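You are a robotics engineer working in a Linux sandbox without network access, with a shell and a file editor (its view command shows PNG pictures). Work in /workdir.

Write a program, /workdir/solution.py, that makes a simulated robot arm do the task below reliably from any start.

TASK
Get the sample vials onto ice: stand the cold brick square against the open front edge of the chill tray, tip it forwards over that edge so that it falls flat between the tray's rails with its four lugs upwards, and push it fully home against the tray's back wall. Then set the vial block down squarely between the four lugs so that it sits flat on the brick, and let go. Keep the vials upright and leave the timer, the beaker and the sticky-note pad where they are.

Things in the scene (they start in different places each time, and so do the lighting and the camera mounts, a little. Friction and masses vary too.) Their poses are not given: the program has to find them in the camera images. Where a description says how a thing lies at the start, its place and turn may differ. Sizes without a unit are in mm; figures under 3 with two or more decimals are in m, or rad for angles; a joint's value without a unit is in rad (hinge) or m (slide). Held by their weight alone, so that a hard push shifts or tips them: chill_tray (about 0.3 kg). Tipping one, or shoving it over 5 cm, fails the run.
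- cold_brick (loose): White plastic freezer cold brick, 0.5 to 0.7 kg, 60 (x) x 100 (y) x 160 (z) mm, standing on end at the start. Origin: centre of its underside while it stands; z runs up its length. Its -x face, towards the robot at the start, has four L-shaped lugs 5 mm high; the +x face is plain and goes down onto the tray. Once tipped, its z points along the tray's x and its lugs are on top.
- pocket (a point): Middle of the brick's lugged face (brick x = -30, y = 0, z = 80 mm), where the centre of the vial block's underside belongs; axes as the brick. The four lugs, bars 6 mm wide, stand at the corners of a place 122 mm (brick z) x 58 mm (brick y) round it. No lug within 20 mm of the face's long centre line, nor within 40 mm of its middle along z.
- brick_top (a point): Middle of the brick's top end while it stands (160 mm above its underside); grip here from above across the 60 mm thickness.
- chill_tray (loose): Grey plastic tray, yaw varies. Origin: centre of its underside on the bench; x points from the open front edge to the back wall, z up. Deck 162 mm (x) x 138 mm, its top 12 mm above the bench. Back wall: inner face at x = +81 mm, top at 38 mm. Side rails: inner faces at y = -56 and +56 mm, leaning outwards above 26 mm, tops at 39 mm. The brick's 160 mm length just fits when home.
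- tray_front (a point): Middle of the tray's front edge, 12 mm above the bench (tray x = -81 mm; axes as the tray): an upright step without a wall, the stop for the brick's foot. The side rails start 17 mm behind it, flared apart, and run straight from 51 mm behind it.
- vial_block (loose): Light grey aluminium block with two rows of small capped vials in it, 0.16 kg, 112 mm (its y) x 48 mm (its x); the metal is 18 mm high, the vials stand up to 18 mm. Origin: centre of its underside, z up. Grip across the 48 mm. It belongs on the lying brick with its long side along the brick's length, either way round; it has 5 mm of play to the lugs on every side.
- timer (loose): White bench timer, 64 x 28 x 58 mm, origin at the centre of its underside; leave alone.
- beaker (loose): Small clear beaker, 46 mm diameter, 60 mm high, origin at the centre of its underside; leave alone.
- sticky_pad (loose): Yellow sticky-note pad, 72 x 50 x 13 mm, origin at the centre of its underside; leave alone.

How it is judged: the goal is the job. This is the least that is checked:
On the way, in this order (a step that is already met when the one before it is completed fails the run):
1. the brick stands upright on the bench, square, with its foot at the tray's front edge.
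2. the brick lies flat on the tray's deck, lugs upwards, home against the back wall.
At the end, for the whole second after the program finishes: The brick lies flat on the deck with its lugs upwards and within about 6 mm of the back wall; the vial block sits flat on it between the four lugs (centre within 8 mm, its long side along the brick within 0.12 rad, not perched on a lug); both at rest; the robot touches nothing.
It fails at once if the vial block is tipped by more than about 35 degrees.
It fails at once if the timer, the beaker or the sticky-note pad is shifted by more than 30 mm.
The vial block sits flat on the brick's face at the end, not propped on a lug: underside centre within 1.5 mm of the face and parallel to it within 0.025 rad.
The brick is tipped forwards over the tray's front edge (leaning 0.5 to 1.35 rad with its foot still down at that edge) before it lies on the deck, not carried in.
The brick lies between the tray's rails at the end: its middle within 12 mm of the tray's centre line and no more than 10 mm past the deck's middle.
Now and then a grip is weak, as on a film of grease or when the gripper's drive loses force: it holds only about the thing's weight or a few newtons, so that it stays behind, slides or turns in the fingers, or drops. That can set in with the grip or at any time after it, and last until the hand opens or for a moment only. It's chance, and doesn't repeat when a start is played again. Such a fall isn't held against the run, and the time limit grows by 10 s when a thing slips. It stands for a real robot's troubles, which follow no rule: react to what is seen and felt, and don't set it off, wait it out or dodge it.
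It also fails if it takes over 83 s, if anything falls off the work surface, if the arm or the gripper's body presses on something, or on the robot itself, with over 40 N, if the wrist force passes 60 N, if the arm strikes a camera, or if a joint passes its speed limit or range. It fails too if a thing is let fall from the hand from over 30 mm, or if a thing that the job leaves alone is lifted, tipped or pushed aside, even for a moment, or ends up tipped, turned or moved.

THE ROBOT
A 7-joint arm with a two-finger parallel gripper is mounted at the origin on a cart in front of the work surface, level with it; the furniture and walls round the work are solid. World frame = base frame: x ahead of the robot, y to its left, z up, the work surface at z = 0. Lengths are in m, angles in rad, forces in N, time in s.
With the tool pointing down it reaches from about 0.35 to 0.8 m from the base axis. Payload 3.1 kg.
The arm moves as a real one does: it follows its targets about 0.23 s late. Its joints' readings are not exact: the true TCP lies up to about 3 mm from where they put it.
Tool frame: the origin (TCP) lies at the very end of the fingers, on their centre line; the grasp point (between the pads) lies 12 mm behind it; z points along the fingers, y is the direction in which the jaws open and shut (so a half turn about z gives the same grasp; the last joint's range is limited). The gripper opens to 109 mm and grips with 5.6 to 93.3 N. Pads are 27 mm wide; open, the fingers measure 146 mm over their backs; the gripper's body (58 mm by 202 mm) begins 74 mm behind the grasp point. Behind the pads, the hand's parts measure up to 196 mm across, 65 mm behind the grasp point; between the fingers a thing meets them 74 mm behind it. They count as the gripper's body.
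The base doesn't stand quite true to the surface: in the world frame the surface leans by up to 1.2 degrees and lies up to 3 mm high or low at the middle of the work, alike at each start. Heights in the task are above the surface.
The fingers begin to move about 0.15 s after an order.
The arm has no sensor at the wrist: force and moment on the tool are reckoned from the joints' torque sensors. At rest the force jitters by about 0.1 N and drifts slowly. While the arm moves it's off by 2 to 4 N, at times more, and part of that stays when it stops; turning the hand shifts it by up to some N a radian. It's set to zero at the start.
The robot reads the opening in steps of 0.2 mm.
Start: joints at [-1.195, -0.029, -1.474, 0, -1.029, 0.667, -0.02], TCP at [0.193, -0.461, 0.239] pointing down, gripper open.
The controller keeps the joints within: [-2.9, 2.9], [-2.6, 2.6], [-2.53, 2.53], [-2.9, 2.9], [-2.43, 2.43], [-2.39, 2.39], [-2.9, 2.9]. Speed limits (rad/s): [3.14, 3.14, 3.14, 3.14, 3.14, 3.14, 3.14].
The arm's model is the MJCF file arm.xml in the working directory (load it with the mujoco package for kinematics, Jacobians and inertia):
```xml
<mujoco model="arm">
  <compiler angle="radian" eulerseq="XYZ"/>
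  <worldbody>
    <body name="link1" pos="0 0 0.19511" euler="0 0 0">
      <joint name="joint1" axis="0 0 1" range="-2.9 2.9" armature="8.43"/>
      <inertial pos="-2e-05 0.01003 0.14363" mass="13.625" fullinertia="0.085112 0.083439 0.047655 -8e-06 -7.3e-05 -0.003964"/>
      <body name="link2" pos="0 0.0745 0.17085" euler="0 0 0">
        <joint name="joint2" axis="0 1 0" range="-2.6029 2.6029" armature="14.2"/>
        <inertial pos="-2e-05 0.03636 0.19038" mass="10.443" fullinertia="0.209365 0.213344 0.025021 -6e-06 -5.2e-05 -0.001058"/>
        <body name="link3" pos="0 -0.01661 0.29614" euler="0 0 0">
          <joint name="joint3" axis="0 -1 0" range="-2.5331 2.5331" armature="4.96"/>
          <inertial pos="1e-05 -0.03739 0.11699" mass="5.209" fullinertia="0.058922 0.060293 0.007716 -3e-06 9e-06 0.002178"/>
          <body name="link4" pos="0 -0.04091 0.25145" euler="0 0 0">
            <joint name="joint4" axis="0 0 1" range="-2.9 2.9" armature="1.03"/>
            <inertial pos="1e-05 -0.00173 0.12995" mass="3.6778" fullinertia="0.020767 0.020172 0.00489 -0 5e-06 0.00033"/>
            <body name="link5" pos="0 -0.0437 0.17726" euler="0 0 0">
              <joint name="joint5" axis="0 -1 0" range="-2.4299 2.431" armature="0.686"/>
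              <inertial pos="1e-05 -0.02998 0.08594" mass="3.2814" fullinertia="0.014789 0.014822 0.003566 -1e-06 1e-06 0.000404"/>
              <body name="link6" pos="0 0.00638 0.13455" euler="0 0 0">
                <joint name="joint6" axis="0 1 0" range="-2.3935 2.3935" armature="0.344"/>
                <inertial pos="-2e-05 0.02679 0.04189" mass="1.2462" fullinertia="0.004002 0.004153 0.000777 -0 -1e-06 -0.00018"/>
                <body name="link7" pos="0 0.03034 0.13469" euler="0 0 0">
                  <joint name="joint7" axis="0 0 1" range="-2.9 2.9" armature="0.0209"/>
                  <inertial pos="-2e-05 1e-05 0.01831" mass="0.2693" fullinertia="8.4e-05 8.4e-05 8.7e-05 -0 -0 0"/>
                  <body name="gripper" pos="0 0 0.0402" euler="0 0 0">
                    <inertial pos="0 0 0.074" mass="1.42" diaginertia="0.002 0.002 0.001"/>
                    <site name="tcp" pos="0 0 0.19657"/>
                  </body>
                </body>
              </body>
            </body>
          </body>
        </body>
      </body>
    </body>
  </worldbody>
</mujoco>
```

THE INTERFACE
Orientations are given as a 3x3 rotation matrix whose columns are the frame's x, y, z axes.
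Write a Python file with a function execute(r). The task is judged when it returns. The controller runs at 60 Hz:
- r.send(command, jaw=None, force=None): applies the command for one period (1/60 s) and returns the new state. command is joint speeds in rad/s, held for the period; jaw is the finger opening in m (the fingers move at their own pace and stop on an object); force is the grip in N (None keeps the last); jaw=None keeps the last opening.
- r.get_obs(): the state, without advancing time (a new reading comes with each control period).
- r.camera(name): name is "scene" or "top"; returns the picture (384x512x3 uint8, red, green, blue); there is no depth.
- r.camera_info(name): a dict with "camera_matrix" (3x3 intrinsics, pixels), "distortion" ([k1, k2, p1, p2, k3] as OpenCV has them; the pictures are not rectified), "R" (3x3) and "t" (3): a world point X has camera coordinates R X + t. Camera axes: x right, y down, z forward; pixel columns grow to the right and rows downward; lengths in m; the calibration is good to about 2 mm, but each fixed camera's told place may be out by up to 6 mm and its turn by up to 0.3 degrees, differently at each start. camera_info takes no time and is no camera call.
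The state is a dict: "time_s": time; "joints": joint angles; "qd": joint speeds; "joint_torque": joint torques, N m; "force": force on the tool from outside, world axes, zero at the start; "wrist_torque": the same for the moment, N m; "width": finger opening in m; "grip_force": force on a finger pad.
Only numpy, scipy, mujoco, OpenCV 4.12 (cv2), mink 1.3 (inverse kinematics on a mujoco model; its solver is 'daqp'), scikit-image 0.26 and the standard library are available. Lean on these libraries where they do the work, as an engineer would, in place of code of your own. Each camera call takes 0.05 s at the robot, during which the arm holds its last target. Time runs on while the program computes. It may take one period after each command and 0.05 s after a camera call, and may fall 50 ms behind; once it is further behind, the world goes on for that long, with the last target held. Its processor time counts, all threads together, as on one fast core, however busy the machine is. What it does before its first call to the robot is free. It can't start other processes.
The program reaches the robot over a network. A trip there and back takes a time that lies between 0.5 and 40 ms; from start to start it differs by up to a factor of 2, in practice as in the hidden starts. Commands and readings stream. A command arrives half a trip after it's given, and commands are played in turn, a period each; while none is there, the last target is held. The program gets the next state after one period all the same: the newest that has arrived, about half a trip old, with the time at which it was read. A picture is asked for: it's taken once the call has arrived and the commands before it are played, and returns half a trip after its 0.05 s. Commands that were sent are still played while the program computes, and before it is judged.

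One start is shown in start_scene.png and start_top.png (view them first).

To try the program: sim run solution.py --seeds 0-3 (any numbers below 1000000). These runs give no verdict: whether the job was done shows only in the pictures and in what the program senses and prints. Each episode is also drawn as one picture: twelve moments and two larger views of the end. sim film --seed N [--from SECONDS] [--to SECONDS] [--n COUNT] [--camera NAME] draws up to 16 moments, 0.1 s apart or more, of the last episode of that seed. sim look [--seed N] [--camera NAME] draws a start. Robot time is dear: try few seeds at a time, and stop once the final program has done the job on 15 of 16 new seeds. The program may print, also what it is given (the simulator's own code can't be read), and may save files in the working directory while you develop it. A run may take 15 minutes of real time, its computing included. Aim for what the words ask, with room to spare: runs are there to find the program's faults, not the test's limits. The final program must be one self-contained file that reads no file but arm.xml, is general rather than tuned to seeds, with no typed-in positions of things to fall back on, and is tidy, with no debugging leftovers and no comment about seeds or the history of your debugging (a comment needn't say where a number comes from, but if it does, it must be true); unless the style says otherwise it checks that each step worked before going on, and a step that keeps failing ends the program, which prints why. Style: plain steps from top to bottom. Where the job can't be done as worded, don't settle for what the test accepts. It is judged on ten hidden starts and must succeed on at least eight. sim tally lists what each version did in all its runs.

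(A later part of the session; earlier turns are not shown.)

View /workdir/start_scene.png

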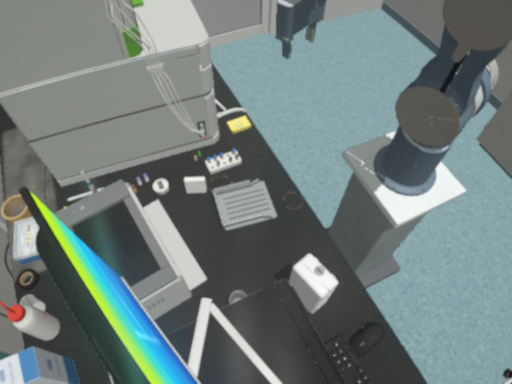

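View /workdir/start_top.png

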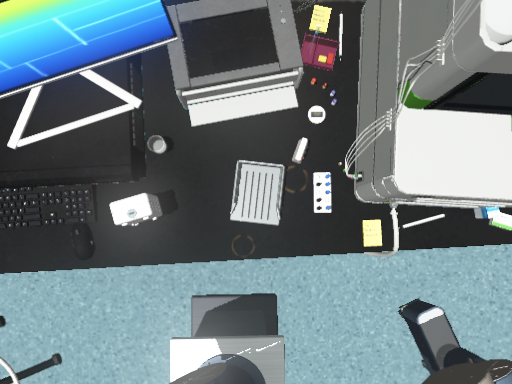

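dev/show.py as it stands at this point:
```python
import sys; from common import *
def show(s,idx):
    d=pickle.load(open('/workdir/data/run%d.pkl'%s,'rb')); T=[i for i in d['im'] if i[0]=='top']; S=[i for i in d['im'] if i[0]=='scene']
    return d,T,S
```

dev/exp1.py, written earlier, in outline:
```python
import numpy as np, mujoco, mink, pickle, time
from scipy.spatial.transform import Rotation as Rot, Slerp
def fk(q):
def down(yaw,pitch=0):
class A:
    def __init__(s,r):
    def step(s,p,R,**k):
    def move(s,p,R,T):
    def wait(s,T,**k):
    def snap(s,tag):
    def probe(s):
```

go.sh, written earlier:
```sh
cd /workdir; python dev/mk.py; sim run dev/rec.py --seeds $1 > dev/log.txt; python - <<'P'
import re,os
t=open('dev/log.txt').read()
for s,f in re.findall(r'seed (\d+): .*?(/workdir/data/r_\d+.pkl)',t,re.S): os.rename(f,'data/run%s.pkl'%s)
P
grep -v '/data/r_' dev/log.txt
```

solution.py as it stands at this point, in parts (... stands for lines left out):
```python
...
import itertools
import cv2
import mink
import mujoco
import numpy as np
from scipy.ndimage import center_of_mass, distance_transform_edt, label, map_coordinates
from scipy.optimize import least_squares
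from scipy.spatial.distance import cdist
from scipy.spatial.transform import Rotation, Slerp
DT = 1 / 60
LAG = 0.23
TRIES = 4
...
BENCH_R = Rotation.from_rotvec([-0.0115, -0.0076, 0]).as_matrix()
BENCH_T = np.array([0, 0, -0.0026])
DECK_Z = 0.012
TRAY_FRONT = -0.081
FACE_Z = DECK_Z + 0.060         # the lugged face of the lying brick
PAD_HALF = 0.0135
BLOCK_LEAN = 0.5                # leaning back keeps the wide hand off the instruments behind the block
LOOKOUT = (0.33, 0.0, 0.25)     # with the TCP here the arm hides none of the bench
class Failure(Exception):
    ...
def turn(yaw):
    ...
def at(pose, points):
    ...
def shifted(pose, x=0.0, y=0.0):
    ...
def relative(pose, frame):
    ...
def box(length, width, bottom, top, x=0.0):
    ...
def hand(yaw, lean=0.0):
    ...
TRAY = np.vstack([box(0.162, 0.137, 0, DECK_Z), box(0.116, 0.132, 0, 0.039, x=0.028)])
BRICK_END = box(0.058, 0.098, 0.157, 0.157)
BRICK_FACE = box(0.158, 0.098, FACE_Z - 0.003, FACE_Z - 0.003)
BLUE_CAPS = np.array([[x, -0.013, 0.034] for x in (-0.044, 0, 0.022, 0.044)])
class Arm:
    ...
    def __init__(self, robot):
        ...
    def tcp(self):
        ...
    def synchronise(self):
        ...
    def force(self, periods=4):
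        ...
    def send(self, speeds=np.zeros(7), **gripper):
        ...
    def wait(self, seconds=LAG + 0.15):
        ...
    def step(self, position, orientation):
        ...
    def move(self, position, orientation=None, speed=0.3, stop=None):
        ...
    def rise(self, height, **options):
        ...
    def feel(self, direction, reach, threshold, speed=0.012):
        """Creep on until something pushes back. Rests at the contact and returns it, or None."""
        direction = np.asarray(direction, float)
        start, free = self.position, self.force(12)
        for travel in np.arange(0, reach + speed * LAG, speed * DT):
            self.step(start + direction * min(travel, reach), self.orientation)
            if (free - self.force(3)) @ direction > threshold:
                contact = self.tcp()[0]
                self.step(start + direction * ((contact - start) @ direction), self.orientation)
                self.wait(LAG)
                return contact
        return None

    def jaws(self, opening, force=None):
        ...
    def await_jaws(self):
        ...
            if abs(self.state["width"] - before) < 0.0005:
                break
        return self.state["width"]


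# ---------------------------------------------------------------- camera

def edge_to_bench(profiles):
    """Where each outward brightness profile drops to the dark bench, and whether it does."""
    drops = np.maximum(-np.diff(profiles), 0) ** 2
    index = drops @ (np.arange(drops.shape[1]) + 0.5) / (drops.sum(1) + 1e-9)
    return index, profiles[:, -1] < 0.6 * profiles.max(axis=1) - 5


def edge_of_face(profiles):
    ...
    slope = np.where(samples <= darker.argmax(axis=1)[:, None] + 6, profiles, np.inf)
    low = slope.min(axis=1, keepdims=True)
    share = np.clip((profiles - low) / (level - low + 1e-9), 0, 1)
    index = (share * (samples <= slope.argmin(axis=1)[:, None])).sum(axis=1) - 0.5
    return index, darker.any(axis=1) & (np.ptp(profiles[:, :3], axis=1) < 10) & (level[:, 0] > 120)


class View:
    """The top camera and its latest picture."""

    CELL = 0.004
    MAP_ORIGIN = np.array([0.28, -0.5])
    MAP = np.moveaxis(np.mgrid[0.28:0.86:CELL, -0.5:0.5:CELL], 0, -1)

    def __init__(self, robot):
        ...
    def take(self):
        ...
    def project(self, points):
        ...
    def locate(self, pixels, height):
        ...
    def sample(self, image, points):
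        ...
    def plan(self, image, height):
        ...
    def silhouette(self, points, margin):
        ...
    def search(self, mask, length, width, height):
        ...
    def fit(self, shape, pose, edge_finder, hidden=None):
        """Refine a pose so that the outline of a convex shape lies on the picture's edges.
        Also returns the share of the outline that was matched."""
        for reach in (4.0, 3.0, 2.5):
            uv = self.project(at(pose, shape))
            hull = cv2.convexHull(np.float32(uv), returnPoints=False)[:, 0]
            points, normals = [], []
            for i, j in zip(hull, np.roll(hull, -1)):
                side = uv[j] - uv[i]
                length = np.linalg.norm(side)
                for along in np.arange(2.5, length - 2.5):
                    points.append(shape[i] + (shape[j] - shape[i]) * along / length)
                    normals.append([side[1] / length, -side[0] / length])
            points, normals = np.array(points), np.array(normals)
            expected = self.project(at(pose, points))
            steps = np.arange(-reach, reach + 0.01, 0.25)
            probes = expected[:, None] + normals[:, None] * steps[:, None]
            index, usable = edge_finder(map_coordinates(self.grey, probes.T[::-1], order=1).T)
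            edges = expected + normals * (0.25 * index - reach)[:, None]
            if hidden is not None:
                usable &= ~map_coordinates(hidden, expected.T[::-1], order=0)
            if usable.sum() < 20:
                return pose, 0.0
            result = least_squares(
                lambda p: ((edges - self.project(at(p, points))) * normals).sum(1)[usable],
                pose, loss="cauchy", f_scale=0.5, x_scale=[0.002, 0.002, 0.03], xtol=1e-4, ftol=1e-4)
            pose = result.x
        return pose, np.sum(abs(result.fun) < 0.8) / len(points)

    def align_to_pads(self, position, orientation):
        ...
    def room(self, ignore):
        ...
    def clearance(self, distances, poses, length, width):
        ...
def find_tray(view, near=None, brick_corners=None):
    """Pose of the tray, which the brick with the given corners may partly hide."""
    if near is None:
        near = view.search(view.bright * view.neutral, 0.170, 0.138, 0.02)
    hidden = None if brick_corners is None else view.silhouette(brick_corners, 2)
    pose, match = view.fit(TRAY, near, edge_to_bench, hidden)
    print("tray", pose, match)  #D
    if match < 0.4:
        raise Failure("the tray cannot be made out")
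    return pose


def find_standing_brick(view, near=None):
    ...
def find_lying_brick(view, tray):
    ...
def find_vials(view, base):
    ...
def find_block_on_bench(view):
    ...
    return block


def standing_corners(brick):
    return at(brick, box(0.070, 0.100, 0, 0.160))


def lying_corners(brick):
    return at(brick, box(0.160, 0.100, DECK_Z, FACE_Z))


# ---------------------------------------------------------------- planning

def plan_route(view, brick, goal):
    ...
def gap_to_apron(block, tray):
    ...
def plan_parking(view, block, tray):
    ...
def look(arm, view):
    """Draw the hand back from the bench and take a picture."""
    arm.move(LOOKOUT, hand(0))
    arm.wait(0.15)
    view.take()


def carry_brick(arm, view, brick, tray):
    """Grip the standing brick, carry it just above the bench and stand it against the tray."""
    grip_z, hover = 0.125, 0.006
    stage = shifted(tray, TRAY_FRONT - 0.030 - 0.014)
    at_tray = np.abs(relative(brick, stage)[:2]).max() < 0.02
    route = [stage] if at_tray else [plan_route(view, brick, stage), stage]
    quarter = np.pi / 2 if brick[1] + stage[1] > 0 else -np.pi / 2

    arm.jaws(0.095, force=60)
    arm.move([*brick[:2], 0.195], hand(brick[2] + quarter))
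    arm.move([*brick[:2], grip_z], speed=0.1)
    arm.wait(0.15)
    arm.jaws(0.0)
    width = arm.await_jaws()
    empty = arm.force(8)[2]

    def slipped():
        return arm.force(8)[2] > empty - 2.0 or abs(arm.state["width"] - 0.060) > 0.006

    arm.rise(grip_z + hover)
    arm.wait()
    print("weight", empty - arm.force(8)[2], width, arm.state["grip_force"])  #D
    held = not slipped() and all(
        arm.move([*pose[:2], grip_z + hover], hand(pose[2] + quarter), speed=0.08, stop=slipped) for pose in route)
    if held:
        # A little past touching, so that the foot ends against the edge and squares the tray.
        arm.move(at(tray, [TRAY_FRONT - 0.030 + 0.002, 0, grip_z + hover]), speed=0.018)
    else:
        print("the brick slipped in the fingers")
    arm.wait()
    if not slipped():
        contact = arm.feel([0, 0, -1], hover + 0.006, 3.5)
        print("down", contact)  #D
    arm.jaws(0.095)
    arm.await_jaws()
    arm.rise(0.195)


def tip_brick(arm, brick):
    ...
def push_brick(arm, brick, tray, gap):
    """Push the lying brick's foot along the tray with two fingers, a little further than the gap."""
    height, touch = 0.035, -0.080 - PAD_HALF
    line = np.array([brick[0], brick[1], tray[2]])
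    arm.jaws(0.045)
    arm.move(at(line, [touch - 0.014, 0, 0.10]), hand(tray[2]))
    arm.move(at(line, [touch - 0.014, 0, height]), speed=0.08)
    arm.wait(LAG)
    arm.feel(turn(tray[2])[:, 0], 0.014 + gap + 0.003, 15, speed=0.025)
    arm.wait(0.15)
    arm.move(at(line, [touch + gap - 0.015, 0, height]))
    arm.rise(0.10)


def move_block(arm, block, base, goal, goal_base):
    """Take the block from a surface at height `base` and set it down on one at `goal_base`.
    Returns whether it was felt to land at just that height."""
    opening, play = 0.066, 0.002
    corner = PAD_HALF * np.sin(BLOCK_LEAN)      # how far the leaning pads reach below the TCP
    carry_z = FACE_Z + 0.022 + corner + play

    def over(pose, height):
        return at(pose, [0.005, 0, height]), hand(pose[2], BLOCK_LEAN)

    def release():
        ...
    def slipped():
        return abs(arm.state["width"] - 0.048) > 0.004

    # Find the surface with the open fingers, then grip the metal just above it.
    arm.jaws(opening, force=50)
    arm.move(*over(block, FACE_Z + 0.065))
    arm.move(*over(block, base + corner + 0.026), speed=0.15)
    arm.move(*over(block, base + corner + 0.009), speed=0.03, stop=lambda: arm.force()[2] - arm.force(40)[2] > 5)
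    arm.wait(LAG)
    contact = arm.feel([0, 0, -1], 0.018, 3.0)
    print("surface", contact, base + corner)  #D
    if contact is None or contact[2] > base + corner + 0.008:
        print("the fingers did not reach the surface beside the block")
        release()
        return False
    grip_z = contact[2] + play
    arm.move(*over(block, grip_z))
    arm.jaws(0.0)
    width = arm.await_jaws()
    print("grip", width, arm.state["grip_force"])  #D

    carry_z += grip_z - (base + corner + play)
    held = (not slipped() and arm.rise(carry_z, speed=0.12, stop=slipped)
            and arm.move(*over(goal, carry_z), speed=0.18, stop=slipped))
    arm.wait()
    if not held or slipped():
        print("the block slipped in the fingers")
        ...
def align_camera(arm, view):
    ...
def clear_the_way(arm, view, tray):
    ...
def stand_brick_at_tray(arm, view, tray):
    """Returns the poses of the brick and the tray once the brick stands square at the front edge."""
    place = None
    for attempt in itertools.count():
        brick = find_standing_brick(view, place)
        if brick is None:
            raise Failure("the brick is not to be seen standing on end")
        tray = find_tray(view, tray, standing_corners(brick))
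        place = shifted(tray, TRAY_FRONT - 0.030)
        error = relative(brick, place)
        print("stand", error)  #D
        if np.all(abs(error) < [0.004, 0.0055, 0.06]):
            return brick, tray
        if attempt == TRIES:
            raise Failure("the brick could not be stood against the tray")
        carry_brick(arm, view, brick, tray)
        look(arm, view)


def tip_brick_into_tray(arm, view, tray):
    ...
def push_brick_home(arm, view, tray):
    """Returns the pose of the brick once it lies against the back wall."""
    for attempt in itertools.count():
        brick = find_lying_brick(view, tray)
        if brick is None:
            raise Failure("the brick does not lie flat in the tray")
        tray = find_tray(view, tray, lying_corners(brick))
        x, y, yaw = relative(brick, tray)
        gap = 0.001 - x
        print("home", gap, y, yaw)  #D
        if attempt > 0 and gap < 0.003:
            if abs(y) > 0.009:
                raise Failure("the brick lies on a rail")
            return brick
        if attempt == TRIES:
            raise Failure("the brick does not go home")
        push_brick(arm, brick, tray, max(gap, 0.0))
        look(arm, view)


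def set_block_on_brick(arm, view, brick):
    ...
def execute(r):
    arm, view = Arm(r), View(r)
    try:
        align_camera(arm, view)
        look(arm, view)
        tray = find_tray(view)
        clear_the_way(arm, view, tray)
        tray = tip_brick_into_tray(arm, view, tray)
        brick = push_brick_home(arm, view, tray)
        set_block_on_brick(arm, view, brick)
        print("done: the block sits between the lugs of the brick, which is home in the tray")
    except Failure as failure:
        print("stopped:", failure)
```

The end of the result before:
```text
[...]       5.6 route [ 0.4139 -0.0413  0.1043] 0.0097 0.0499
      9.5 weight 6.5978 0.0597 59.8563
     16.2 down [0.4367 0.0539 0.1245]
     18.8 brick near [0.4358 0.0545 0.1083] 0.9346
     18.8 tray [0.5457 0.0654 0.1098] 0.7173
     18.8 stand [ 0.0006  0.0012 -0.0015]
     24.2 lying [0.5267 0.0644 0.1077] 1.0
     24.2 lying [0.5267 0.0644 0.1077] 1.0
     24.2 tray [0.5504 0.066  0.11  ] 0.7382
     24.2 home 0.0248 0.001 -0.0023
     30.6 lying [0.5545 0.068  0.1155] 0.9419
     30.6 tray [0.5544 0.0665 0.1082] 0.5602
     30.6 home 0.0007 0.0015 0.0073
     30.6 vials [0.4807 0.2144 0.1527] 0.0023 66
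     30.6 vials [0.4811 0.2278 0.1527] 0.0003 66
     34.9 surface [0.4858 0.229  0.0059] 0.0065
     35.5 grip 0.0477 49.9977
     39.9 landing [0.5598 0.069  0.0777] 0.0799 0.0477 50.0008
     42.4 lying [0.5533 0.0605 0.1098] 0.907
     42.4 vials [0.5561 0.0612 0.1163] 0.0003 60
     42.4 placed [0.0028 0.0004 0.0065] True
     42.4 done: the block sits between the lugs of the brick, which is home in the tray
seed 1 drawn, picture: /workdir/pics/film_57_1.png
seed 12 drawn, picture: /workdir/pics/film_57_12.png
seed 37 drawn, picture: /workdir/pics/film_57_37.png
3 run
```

```bash
cd /workdir; export PYTHONPATH=$PYTHONPATH:/workdir:/workdir/dev; cat > dev/tr.py <<'E'
import sys
from show import *
from exp1 import fk
import solution as So
s=int(sys.argv[1]); d,T,S=show(s,0); st=int(sys.argv[2]); np.set_printoptions(precision=1,suppress=True,linewidth=200)
rs=[tuple(map(float,a.split(':'))) for a in sys.argv[3:]]
for o,k in d['log'][::st]:
    if any(a<o['time_s']<b for a,b in rs): print('%.2f'%o['time_s'],(fk(o['joints'])[0]-So.BENCH_T)@So.BENCH_R*1000,o['force'],'%.1f %.1f'%(o['width']*1000,o['grip_force']))
E
python dev/tr.py 37 5 34.2:36 39:41; python dev/tr.py 1 10 7.5:16; python - <<'E'
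from show import *
rows=[]
for s in (1,12,37):
  d,T,S=show(s,0)
  rows.append(np.hstack([cv2.resize(i[1][135:245,170:270],None,fx=4.6,fy=4.6,interpolation=cv2.INTER_CUBIC) for i in T[-3:]]+[cv2.resize(S[-1][1][160:270,200:300],None,fx=4.6,fy=4.6,interpolation=cv2.INTER_CUBIC)]))
save('pics/z3.png',np.vstack(rows))
E
```

View /workdir/pics/z3.png

```text
34.21 [485.7 229.1  10.5] [ 1.6 -2.6 -1.2] 66.1 0.0
34.29 [485.7 229.    9.5] [ 1.4 -2.4 -1.3] 66.1 0.0
34.38 [485.7 229.1   8.5] [ 1.7 -2.6 -0.8] 66.1 0.0
34.46 [485.7 229.    7.5] [ 1.2 -2.1 -1.8] 66.1 0.0
34.54 [485.7 229.    6.5] [ 1.4 -1.7 -1.8] 66.1 0.0
34.62 [485.9 229.    5.9] [-3.4 -2.2  6.4] 66.1 3.9
34.71 [486.  229.    5.7] [-10.6  -2.8  16.1] 66.1 8.7
34.79 [486.  229.    5.7] [-10.7  -2.8  16.4] 66.1 8.9
34.88 [486.  229.    5.7] [-10.8  -2.9  16.7] 66.1 9.1
34.96 [486.  229.    5.7] [-10.7  -2.8  16.8] 66.1 9.1
35.04 [486.  229.    5.7] [-10.6  -2.8  16.1] 66.1 8.8
35.12 [486.  229.    5.8] [-7.7 -2.4  9.8] 66.1 5.5
35.21 [485.9 229.    6. ] [-3.2 -2.2  3.4] 66.1 2.3
35.29 [486.1 228.9   6.1] [ 0.6 -4.1 -0.6] 56.5 0.2
35.38 [485.8 229.3   6.3] [ 0.2 -3.3 -1. ] 47.7 50.0
35.46 [485.5 229.2   6.3] [ 0.5 -2.2 -2.7] 47.7 50.0
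35.54 [485.3 228.9   6.4] [ 0.3 -3.2 -2.9] 47.7 50.0
35.62 [485.2 228.8   6.4] [-0.  -3.3 -3. ] 47.7 50.0
35.71 [484.7 228.4   6.6] [ 0.4 -2.1 -2.9] 47.7 50.0
35.79 [483.6 227.5   8.7] [ 1.4 -2.6 -4.4] 47.7 50.0
35.88 [483.7 227.7  15.2] [ 1.6 -2.4 -5. ] 47.7 50.0
35.96 [484.9 228.7  26.2] [ 1.4 -2.2 -4.2] 47.7 50.0
39.04 [559.4  68.9  86. ] [-0.2 -1.1 -3. ] 47.7 50.0
39.12 [559.4  68.9  84.8] [-0.2 -1.2 -2.8] 47.7 50.0
39.21 [559.4  68.9  83.6] [ 0.1 -1.8 -2.9] 47.7 50.0
39.29 [559.4  68.9  82.5] [ 0.6 -1.2 -2.8] 47.7 50.0
39.38 [559.4  68.9  81.3] [ 0.8 -1.1 -3.1] 47.7 50.0
39.46 [559.4  68.9  80.1] [ 0.9 -1.9 -2.7] 47.7 50.0
39.54 [559.4  68.9  79. ] [ 0.9 -2.9 -2.9] 47.7 50.0
39.62 [559.4  69.   77.8] [ 0.5 -2.1 -3.4] 47.7 50.0
39.71 [560.5  69.1  77.7] [ 0.4 -1.8  1.3] 47.7 50.0
39.79 [561.   69.2  77.7] [-0.2 -1.9  2.7] 47.7 50.0
39.88 [561.   69.2  77.7] [-0.2 -2.   2.9] 47.7 50.0
39.96 [561.   69.2  77.7] [-0.1 -2.1  3.1] 47.7 50.0
40.04 [561.   69.1  77.6] [-0.3 -2.1  3.9] 47.7 50.0
40.12 [560.6  69.7  77.3] [-0.6  3.2  3.5] 54.5 2.7
40.21 [560.5  68.9  77.3] [ 0.7 -1.7  3. ] 63.9 2.4
40.29 [560.4  69.4  77.3] [1.  1.6 2.3] 65.6 2.0
40.38 [560.3  69.3  77.3] [1.7 0.4 2.1] 65.8 1.9
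40.46 [560.2  69.2  77.3] [2.3 0.  1.7] 66.1 1.7
40.54 [559.8  69.   77.3] [ 3.3 -0.4  1. ] 66.1 1.3
40.62 [557.   68.3  77.4] [ 2.2 -2.5 -1.5] 66.1 0.3
40.71 [553.6  67.9  80.3] [ 0.1 -1.9 -3.6] 66.1 0.0
40.79 [556.3  67.9  91.4] [ 2.4 -2.5 -2.2] 66.1 0.0
40.88 [559.6  68.  105.2] [ 2.3 -1.9 -1. ] 66.1 0.0
40.96 [560.7  67.9 117.2] [ 2.5 -2.2 -0.9] 66.1 0.0
7.55 [ 549.4 -179.8  187.3] [ 0.   0.3 -0.4] 95.0 0.0
7.72 [ 554.7 -181.7  182. ] [0.8 0.7 2.2] 95.0 0.0
7.88 [ 554.4 -181.5  160.3] [ 0.3 -0.  -0.4] 95.0 0.0
8.05 [ 553.7 -181.4  138. ] [-0.9  1.  -0.6] 95.0 0.0
8.22 [ 554.1 -181.6  127.4] [ 0.2  1.5 -1.5] 95.0 0.0
8.38 [ 555.5 -182.1  125.8] [-0.2  0.5  0.4] 90.7 0.0
8.55 [ 554.3 -182.1  124.7] [-6.2 -0.2  3.4] 60.0 11.2
8.72 [ 554.6 -182.1  124.7] [-2.7  0.5  4.4] 59.7 59.9
8.88 [ 554.7 -182.1  124.7] [-2.8  0.6  3.8] 59.7 59.9
9.05 [ 553.9 -181.5  125.2] [ 0.2  0.9 -7. ] 59.7 59.9
9.22 [ 555.  -181.9  128.4] [ 0.6  0.5 -5.8] 59.7 59.9
9.38 [ 554.8 -181.8  129.3] [-0.4  1.1 -6.9] 59.7 59.9
9.55 [ 553.5 -181.4  130.5] [ 0.9  1.1 -6.2] 59.7 59.9
9.72 [ 547.3 -178.4  130. ] [ 0.2  1.2 -6.4] 59.7 59.9
9.88 [ 537.9 -173.1  130.2] [ 0.1  0.4 -7.3] 59.7 59.9
10.05 [ 524.6 -166.   130.5] [ 1.6  0.5 -6.2] 59.7 59.9
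10.22 [ 508.6 -157.6  130.8] [ 0.6 -0.5 -7.8] 59.7 59.9
10.38 [ 491.2 -148.4  131.3] [-0.3  0.8 -6.3] 59.7 59.9
10.55 [ 473.2 -139.1  131.7] [-0.3  0.2 -7.4] 59.7 59.9
10.72 [ 456.3 -130.2  132. ] [-0.1 -0.2 -6.4] 59.7 59.9
10.88 [ 441.4 -122.5  132.2] [ 0.8  0.2 -6.9] 59.7 59.9
11.05 [ 429.4 -116.6  131.2] [-0.2  0.9 -6.9] 59.7 59.9
11.22 [ 421.7 -112.8  130.6] [-1.  -0.4 -6.7] 59.7 59.9
11.38 [ 418.5 -111.   130.3] [ 0.4  0.2 -6.6] 59.7 59.9
11.55 [ 417.7 -107.   130. ] [ 0.  -0.1 -6.6] 59.7 59.9
11.72 [418.3 -97.7 130. ] [-0.7 -0.5 -7.2] 59.7 59.9
11.88 [419.6 -83.5 130.1] [ 0.1  0.  -7.2] 59.7 59.9
12.05 [421.3 -65.6 130.2] [-0.5 -0.6 -6.1] 59.7 59.9
12.22 [423.2 -45.7 130.2] [-0.6  0.9 -6.7] 59.7 59.9
12.38 [424.8 -25.7 130.4] [-0.1  0.2 -7.3] 59.7 59.9
12.55 [425.7  -7.6 129.7] [-0.3  0.1 -6.8] 59.7 59.9
12.72 [427.8   6.7 130. ] [-1.1  0.2 -6.8] 59.7 59.9
12.88 [428.4  15.9 129.9] [-0.2  0.8 -7.1] 59.7 59.9
13.05 [428.9  19.5 130.1] [-0.5 -0.1 -6.4] 59.7 59.9
13.22 [430.8  20.4 130.1] [-1.1 -0.2 -6.1] 59.7 59.9
13.38 [434.3  20.7 130.1] [-0.3  0.1 -6.2] 59.7 59.9
13.55 [438.5  20.9 130. ] [ 0.2  1.  -6.8] 59.7 59.9
13.72 [442.2  21.1 129.9] [-0.9  0.8 -7.3] 59.7 59.9
13.88 [443.3  21.1 129.7] [-1.4  1.1 -8.2] 59.7 59.9
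14.05 [444.6  21.2 130. ] [-1.2  0.9 -7.5] 59.7 59.9
14.22 [444.7  21.2 130.1] [-1.2  1.  -7.4] 59.7 59.9
14.38 [445.   21.2 129.7] [-2.1  0.7 -7.2] 59.7 59.9
14.55 [445.3  21.2 128.1] [-1.5  1.  -7.3] 59.7 59.9
14.72 [445.3  21.3 125.7] [-0.4  0.7 -6.4] 59.7 59.9
14.88 [445.3  21.5 124.6] [-2.8  2.8  4.1] 59.7 59.9
15.05 [445.3  21.5 124.6] [-3.8  2.7  5.7] 59.7 59.9
15.22 [445.3  21.5 124.6] [-3.7  2.5  6. ] 59.7 59.9
15.38 [446.4  21.3 124. ] [-0.5  0.8 -0.6] 85.0 0.0
15.55 [446.3  21.2 123.9] [-0.7  0.5 -0.7] 94.6 0.0
15.72 [446.2  21.2 123.9] [-0.7  0.5 -1. ] 95.0 0.0
15.88 [445.   21.1 124.8] [-0.9  0.6 -1.8] 95.0 0.0
```

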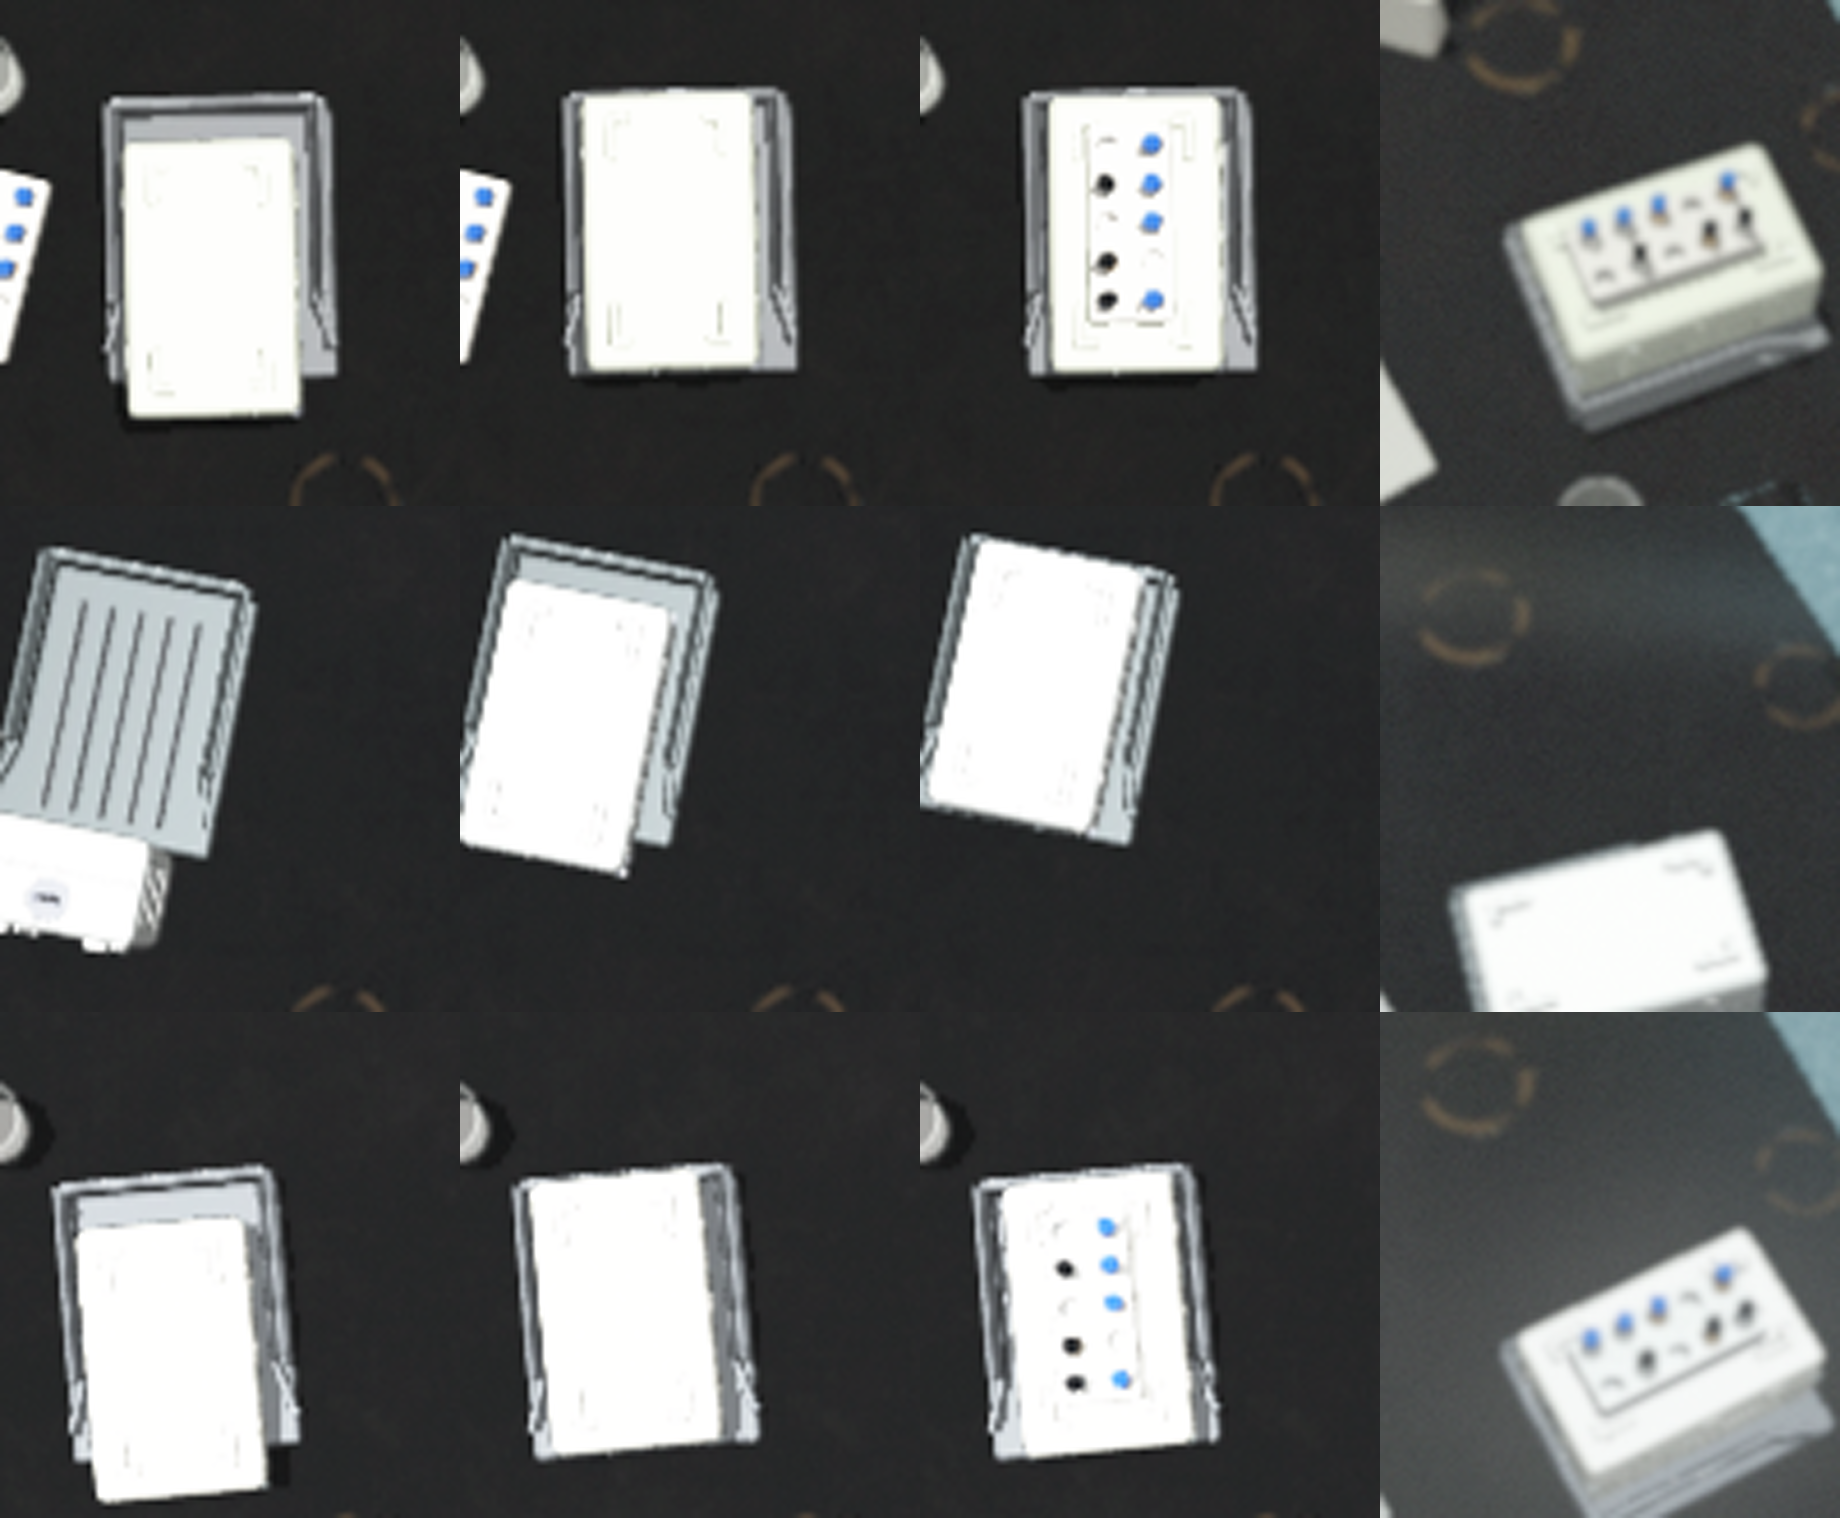

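```bash
cd /workdir; export PYTHONPATH=$PYTHONPATH:/workdir:/workdir/dev; python - <<'E'
s=open('solution.py').read()
def rep(a,b):
    global s
    assert a in s,a
    s=s.replace(a,b)
a=s.index('def edge_to_bench'); b=s.index('class View')
s=s[:a]+'''def first_drop(profiles):
    """Where each profile first drops from an even level, and whether it does."""
    samples = np.arange(profiles.shape[1])
    level = profiles[:, :3].mean(axis=1, keepdims=True)
    lower = profiles < level - 10
    slope = np.where(samples <= lower.argmax(axis=1)[:, None] + 6, profiles, np.inf)
    low = slope.min(axis=1, keepdims=True)
    share = np.clip((profiles - low) / (level - low + 1e-9), 0, 1)
    index = (share * (samples <= slope.argmin(axis=1)[:, None])).sum(axis=1) - 0.5
    return index, lower.any(axis=1) & (np.ptp(profiles[:, :3], axis=1) < 10)


def edge_of_face(profiles):
    """Where each outward brightness profile leaves a bright, even face."""
    index, found = first_drop(profiles)
    return index, found & (profiles[:, 0] > 120)


def edge_to_bench(profiles):
    """Where each outward brightness profile reaches the dark, even bench."""
    index, found = first_drop(-profiles[:, ::-1])
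    return profiles.shape[1] - 1 - index, found & (profiles[:, -1] < 0.7 * profiles.max(axis=1))


'''+s[b:]
rep("for reach in (4.0, 3.0, 2.5):","for reach in (5.0, 3.5, 3.0):")
rep('''def lying_corners(brick):
    return at(brick, box(0.160, 0.100, DECK_Z, FACE_Z))''','''def foot_corners(brick):
    """The half of the lying brick that covers the tray's front edge."""
    return at(brick, box(0.080, 0.100, DECK_Z, FACE_Z, x=-0.040))''')
rep("lying_corners(brick)","foot_corners(brick)")
rep("view.silhouette(brick_corners, 2)","view.silhouette(brick_corners, 1)")
rep('''        """Creep on until something pushes back. Rests at the contact and returns it, or None."""
        direction = np.asarray(direction, float)
        start, free = self.position, self.force(12)
''','''        """From rest, creep on until something pushes back. Then ease off until just touching
        and return the place of the contact, or None if there was none."""
        direction = np.asarray(direction, float)
        start, true_start, free = self.position, self.tcp()[0], self.force(12)
''')
rep("self.step(start + direction * ((contact - start) @ direction), self.orientation)","self.step(start + direction * ((contact - true_start) @ direction - 0.0005), self.orientation)")
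rep('''    arm.wait(0.15)
    arm.jaws(0.0)
    width = arm.await_jaws()
    empty = arm.force(8)[2]

    def slipped():
        return arm.force(8)[2] > empty - 2.0 or abs(arm.state["width"] - 0.060) > 0.006

    arm.rise(grip_z + hover)
    arm.wait()
    print("weight", empty - arm.force(8)[2], width, arm.state["grip_force"])  #D
''','''    arm.wait()
    empty = arm.force(8)[2]
    arm.jaws(0.0)
    arm.await_jaws()
    arm.rise(grip_z + hover)
    arm.wait()
    unloaded = min(empty - 2.0, arm.force(8)[2] + 3.5)
    print("weight", empty - arm.force(8)[2], arm.state["width"], arm.state["grip_force"])  #D

    def slipped():
        return arm.force(8)[2] > unloaded or abs(arm.state["width"] - 0.060) > 0.006

''')
rep("grip_z, hover = 0.125, 0.006","grip_z, hover = 0.125, 0.007")
rep("opening, play = 0.066, 0.002","opening, play = 0.066, 0.003")
rep('''    arm.wait(LAG)
    contact = arm.feel([0, 0, -1], 0.018, 3.0)''','''    arm.wait()
    contact = arm.feel([0, 0, -1], 0.018, 3.0)''')
rep('''    grip_z = contact[2] + play
    arm.move(*over(block, grip_z))
    arm.jaws(0.0)
    width = arm.await_jaws()
    print("grip", width, arm.state["grip_force"])  #D
''','''    arm.rise(arm.position[2] + play)
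    arm.wait(LAG)
    arm.jaws(0.0)
    arm.await_jaws()
    grip_z = arm.tcp()[0][2]
    print("grip", arm.tcp()[0], arm.state["width"], arm.state["grip_force"])  #D
''')
rep('''        arm.await_jaws()
        arm.rise(FACE_Z + 0.065)
''','''        arm.await_jaws()
        arm.rise(FACE_Z + 0.065, speed=0.08)
''')
open('solution.py','w').write(s)
E
cat > dev/t4.py <<'E'
from show import *
import solution as So
np.set_printoptions(precision=4,suppress=True,linewidth=200)
class F:
    def __init__(s,d,i): s.d=d; s.i=i
    def camera(s,n): return s.i
    def camera_info(s,n): return s.d[n+'_info']
out=[]; So.print=lambda *a:out.append(a)
for s,first,stand in ((8,2,3),(1,1,2),(12,2,3),(37,1,2)):
    d,T,S=show(s,0)
    def V(k): v=So.View(F(d,T[k][1])); v.take(); return v
    tr=So.find_tray(V(first)); print(s,out[-1])
    v=V(stand); b=So.find_standing_brick(v,So.shifted(tr,-.111)); tr=So.find_tray(v,tr,So.standing_corners(b)); print(' ',out[-2:],So.relative(b,tr))
    for k in range(stand+1,len(T)):
        v=V(k); b=So.find_lying_brick(v,tr); tr=So.find_tray(v,tr,So.foot_corners(b)); print(' ',out[-2:],So.relative(b,tr))
A=[];M=[]
for s in range(50):
    d=load(s); v=So.View(F(d,d['top'][0])); v.take(); tr=So.find_tray(v); m=out[-1][2]; b=So.find_standing_brick(v); M.append([m,out[-1][2]])
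    u,w=np.mgrid[-.05:.04:.001,-.009:.009:.0003]; g=v.sample(v.grey,So.at(tr,np.dstack([u,w,0*u+.012]))); k=np.maximum(np.median(g,1)[:,None]-10-g,0); c=(k*w).sum(1)/k.sum(1)
    u2=np.arange(-.09,-.07,.0002); g=v.sample(v.grey,So.at(tr,np.dstack([*np.meshgrid(u2,np.linspace(-.04,.04,30)),np.full((30,len(u2)),.012)]))).mean(0)
    A.append([*np.polyfit(u[:,0],c,1),u2[np.argmax(g>(g[0]+g[-1])/2)]])
print(np.mean(A,0),np.std(A,0),np.min(M,0))
E
python dev/t4.py
```

```text
8 ('tray', array([ 0.6065, -0.0409,  0.1433]), np.float64(0.9948186528497409))
  [('brick near', array([ 0.5007, -0.0581,  0.1283]), np.float64(0.9252336448598131)), ('tray', array([ 0.6122, -0.0408,  0.1244]), np.float64(0.7668393782383419))] [-0.1128 -0.0034  0.0039]
  [('lying', array([ 0.5916, -0.0476,  0.1195]), np.float64(1.0)), ('tray', array([ 0.6183, -0.04  ,  0.1249]), np.float64(0.7875647668393783))] [-0.0274 -0.0043 -0.0054]
  [('lying', array([ 0.6151, -0.0447,  0.1261]), np.float64(0.935672514619883)), ('tray', array([ 0.6183, -0.04  ,  0.125 ]), np.float64(0.7979274611398963))] [-0.0038 -0.0043  0.0011]
1 ('tray', array([0.5494, 0.0292, 0.0072]), np.float64(0.9896907216494846))
  [('brick near', array([0.441 , 0.0306, 0.0056]), np.float64(0.8148148148148148)), ('tray', array([0.5531, 0.0292, 0.0051]), np.float64(0.7680412371134021))] [-0.1121  0.0019  0.0005]
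  [('lying', array([0.5378, 0.032 , 0.0116]), np.float64(1.0)), ('tray', array([0.5607, 0.0293, 0.0046]), np.float64(0.7731958762886598))] [-0.0229  0.0028  0.007 ]
  [('lying', array([0.5652, 0.0321, 0.0071]), np.float64(1.0)), ('tray', array([0.5645, 0.0292, 0.0031]), np.float64(0.788659793814433))] [0.0008 0.0029 0.004 ]
  [('lying', array([ 0.5636,  0.0286, -0.0004]), np.float64(0.9885714285714285)), ('tray', array([0.5648, 0.0293, 0.0033]), np.float64(0.788659793814433))] [-0.0011 -0.0006 -0.0037]
12 ('tray', array([ 0.602 ,  0.0932, -0.1643]), np.float64(0.9894736842105263))
  [('brick near', array([ 0.4952,  0.1127, -0.1672]), np.float64(0.9038461538461539)), ('tray', array([ 0.6057,  0.0927, -0.1669]), np.float64(0.7736842105263158))] [-0.1123  0.0014 -0.0003]
  [('lying', array([ 0.5889,  0.0972, -0.164 ]), np.float64(1.0)), ('tray', array([ 0.6127,  0.0914, -0.1675]), np.float64(0.7736842105263158))] [-0.0244  0.0017  0.0035]
  [('lying', array([ 0.6133,  0.0921, -0.1731]), np.float64(1.0)), ('tray', array([ 0.613 ,  0.0914, -0.1671]), np.float64(0.7736842105263158))] [ 0.0002  0.0008 -0.0061]
37 ('tray', array([0.5489, 0.0678, 0.1047]), np.float64(0.9895287958115183))
  [('brick near', array([0.4404, 0.0575, 0.1082]), np.float64(0.9439252336448598)), ('tray', array([0.5525, 0.0684, 0.1082]), np.float64(0.774869109947644))] [-0.1126  0.0012  0.0001]
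  [('lying', array([0.5313, 0.0674, 0.1076]), np.float64(1.0)), ('tray', array([0.5582, 0.069 , 0.1081]), np.float64(0.7905759162303665))] [-0.0269  0.0013 -0.0005]
  [('lying', array([0.5591, 0.071 , 0.1155]), np.float64(0.9418604651162791)), ('tray', array([0.5597, 0.0692, 0.1077]), np.float64(0.7905759162303665))] [-0.0004  0.0019  0.0077]
  [('lying', array([0.5579, 0.0636, 0.1099]), np.float64(0.9011627906976745)), ('tray', array([0.56  , 0.0692, 0.1092]), np.float64(0.7801047120418848))] [-0.0026 -0.0054  0.0007]
[-0.      0.0003 -0.0811] [0.0018 0.0003 0.0003] [0.9271 0.717 ]
```

```bash
cd /workdir; python - <<'E'
s=open('solution.py').read()
def rep(a,b):
    global s
    assert a in s,a
    s=s.replace(a,b)
rep("if attempt > 0 and gap < 0.003:","if gap < 0.003:")
rep('''            return brick
        if attempt == TRIES:
            raise Failure("the brick does not go home")
        push_brick(arm, brick, tray, max(gap, 0.0))''','''            return brick, tray
        if attempt == TRIES:
            raise Failure("the brick does not go home")
        push_brick(arm, brick, tray, gap)''')
rep('"""Returns the pose of the brick once it lies against the back wall."""','"""Returns the poses of the brick and the tray once the brick lies against the back wall."""')
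rep('''        brick = push_brick_home(arm, view, tray)
        set_block_on_brick(arm, view, brick)
''','''        brick, tray = push_brick_home(arm, view, tray)
        set_block_on_brick(arm, view, brick)
        push_brick_home(arm, view, tray)        # only pushes if setting the block down drew it back
''')
open('solution.py','w').write(s)
E
bash dev/go.sh 12,18,23,26,41,49 | grep -v -E ' (tray|lying|vials|brick|route) '
```

```text
seed 12: ran (58.71 s, 0.67 s of it while the program computed)
  peaks (forces smoothed over 0.04 s; joint_speed as a share of its limit): {'wrist_N': 22.3, 'joint_speed': 0.64}
  printed:
      4.1 calib 0.9846 [ 0.0008  0.0052 -0.    ]
     10.0 surface [0.4407 0.1637 0.0058] 0.0065
     10.9 grip [0.4405 0.1636 0.0085] 0.0477 49.9987
     15.7 landing [0.4306 0.2138 0.0087] 0.0085 0.0477 50.0155
     19.2 stand [ 0.1154 -0.243  -0.002 ]
     23.1 weight 6.5725 0.0597 59.9635
     29.3 down [0.4941 0.1061 0.124 ]
     32.1 stand [-0.0013  0.0008  0.0003]
     38.0 home 0.0255 0.0012 0.0019
     44.8 home 0.0004 0.001 0.0007
     49.1 surface [0.4315 0.2156 0.006 ] 0.0065
     50.0 grip [0.4313 0.2156 0.0087] 0.0477 49.9993
     54.5 landing [0.6226 0.0864 0.0806] 0.0807 0.0477 50.0044
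     57.2 placed [0.0001 0.0007 0.0029] True
     57.2 home 0.0005 0.001 0.0011
     57.2 done: the block sits between the lugs of the brick, which is home in the tray
seed 18: ran (19.64 s, 0.88 s of it while the program computed)
  peaks (forces smoothed over 0.04 s; joint_speed as a share of its limit): {'wrist_N': 9.18, 'joint_speed': 0.6}
  printed:
      4.1 calib 0.9827 [ 0.0024  0.0063 -0.    ]
      5.7 stand [0.0332 0.2573 0.3369]
      9.8 weight 4.6145 0.0597 59.9399
     15.5 down [ 0.3978 -0.0334  0.1243]
seed 23: ran (45.62 s, 0.85 s of it while the program computed)
  peaks (forces smoothed over 0.04 s; joint_speed as a share of its limit): {'wrist_N': 17.83, 'joint_speed': 0.68}
  printed:
      4.1 calib 0.9909 [ 0.0013 -0.0017 -0.    ]
      5.6 stand [ 0.144  -0.275   0.2609]
      9.6 weight 4.1495 0.0597 59.896
     16.3 down [0.4397 0.1445 0.1241]
     19.2 stand [-0.0025  0.0014  0.0003]
     25.2 home 0.0299 0.0014 0.0027
     32.1 home 0.0005 0.0014 0.0008
     36.5 surface [0.507  0.2589 0.0063] 0.0065
     37.4 grip [0.5066 0.259  0.0089] 0.0477 49.9952
     41.5 landing [0.5644 0.121  0.0807] 0.0809 0.0477 49.9974
     44.1 placed [0.0003 0.0011 0.0015] True
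     44.1 home 0.0005 0.0012 -0.0024
     44.1 done: the block sits between the lugs of the brick, which is home in the tray
seed 26: ran (46.15 s, 0.94 s of it while the program computed)
  peaks (forces smoothed over 0.04 s; joint_speed as a share of its limit): {'wrist_N': 21.74, 'joint_speed': 0.63}
  printed:
      4.1 calib 0.9808 [-0.0053  0.0052  0.    ]
      5.7 stand [ 0.0179 -0.3294  0.0761]
      9.9 weight 6.0243 0.0597 59.9364
     16.5 down [0.508  0.0905 0.124 ]
     19.2 stand [-0.0011  0.0009  0.0068]
     25.1 home 0.0283 0.0012 0.0007
     32.0 home 0.0006 0.0008 0.0009
     36.4 surface [0.4362 0.2598 0.0053] 0.0065
     37.3 grip [0.4359 0.2596 0.0079] 0.0477 50.0002
     42.0 landing [0.6353 0.0886 0.0801] 0.0799 0.0477 50.0031
     44.7 placed [ 0.0005 -0.0002  0.0004] True
     44.7 home 0.0006 0.0008 0.0011
     44.7 done: the block sits between the lugs of the brick, which is home in the tray
seed 41: ran (47.07 s, 0.38 s of it while the program computed)
  peaks (forces smoothed over 0.04 s; joint_speed as a share of its limit): {'wrist_N': 12.79, 'joint_speed': 0.64}
  printed:
      4.1 calib 0.9825 [-0.0045  0.0026  0.    ]
      5.5 stand [-0.0039  0.3998 -0.1008]
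      9.4 weight 5.4905 0.0597 59.9678
     16.9 down [ 0.5231 -0.1135  0.1244]
     19.7 stand [-0.0004 -0.0018 -0.0004]
     25.8 home 0.0308 -0.0019 -0.0023
     32.8 home 0.0007 -0.0014 0.0031
     37.4 surface [ 0.4883 -0.2826  0.0049] 0.0065
     38.3 grip [ 0.4881 -0.2831  0.0077] 0.0477 49.9986
     42.9 landing [ 0.6526 -0.0933  0.0797] 0.0797 0.0477 50.0
     45.7 placed [ 0.0008 -0.0008 -0.0012] True
     45.7 home 0.0007 -0.0014 0.0025
     45.7 done: the block sits between the lugs of the brick, which is home in the tray
seed 49: ran (45.09 s, 0.78 s of it while the program computed)
  peaks (forces smoothed over 0.04 s; joint_speed as a share of its limit): {'wrist_N': 22.09, 'joint_speed': 0.6}
  printed:
      4.1 calib 0.9879 [0.0019 0.0007 0.    ]
      5.5 stand [ 0.0385 -0.3016  0.5125]
      9.7 weight 5.6087 0.0597 59.9213
     16.0 down [0.4919 0.0424 0.1241]
     18.6 stand [-0.001   0.0024 -0.0063]
     24.6 home 0.0309 0.0023 0.0024
     31.4 home 0.0005 0.0024 0.0006
     35.8 surface [0.4774 0.2035 0.0053] 0.0065
     36.7 grip [0.4771 0.2035 0.0078] 0.0477 49.9991
     41.0 landing [0.6189 0.0523 0.0798] 0.0798 0.0477 50.002
     43.7 placed [ 0.0004  0.0003 -0.002 ] True
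     43.7 home 0.0005 0.0024 0.0011
     43.7 done: the block sits between the lugs of the brick, which is home in the tray
seed 12 drawn, picture: /workdir/pics/film_63_12.png
seed 18 drawn, picture: /workdir/pics/film_63_18.png
seed 23 drawn, picture: /workdir/pics/film_63_23.png
seed 26 drawn, picture: /workdir/pics/film_63_26.png
seed 41 drawn, picture: /workdir/pics/film_63_41.png
seed 49 drawn, picture: /workdir/pics/film_63_49.png
6 run
```

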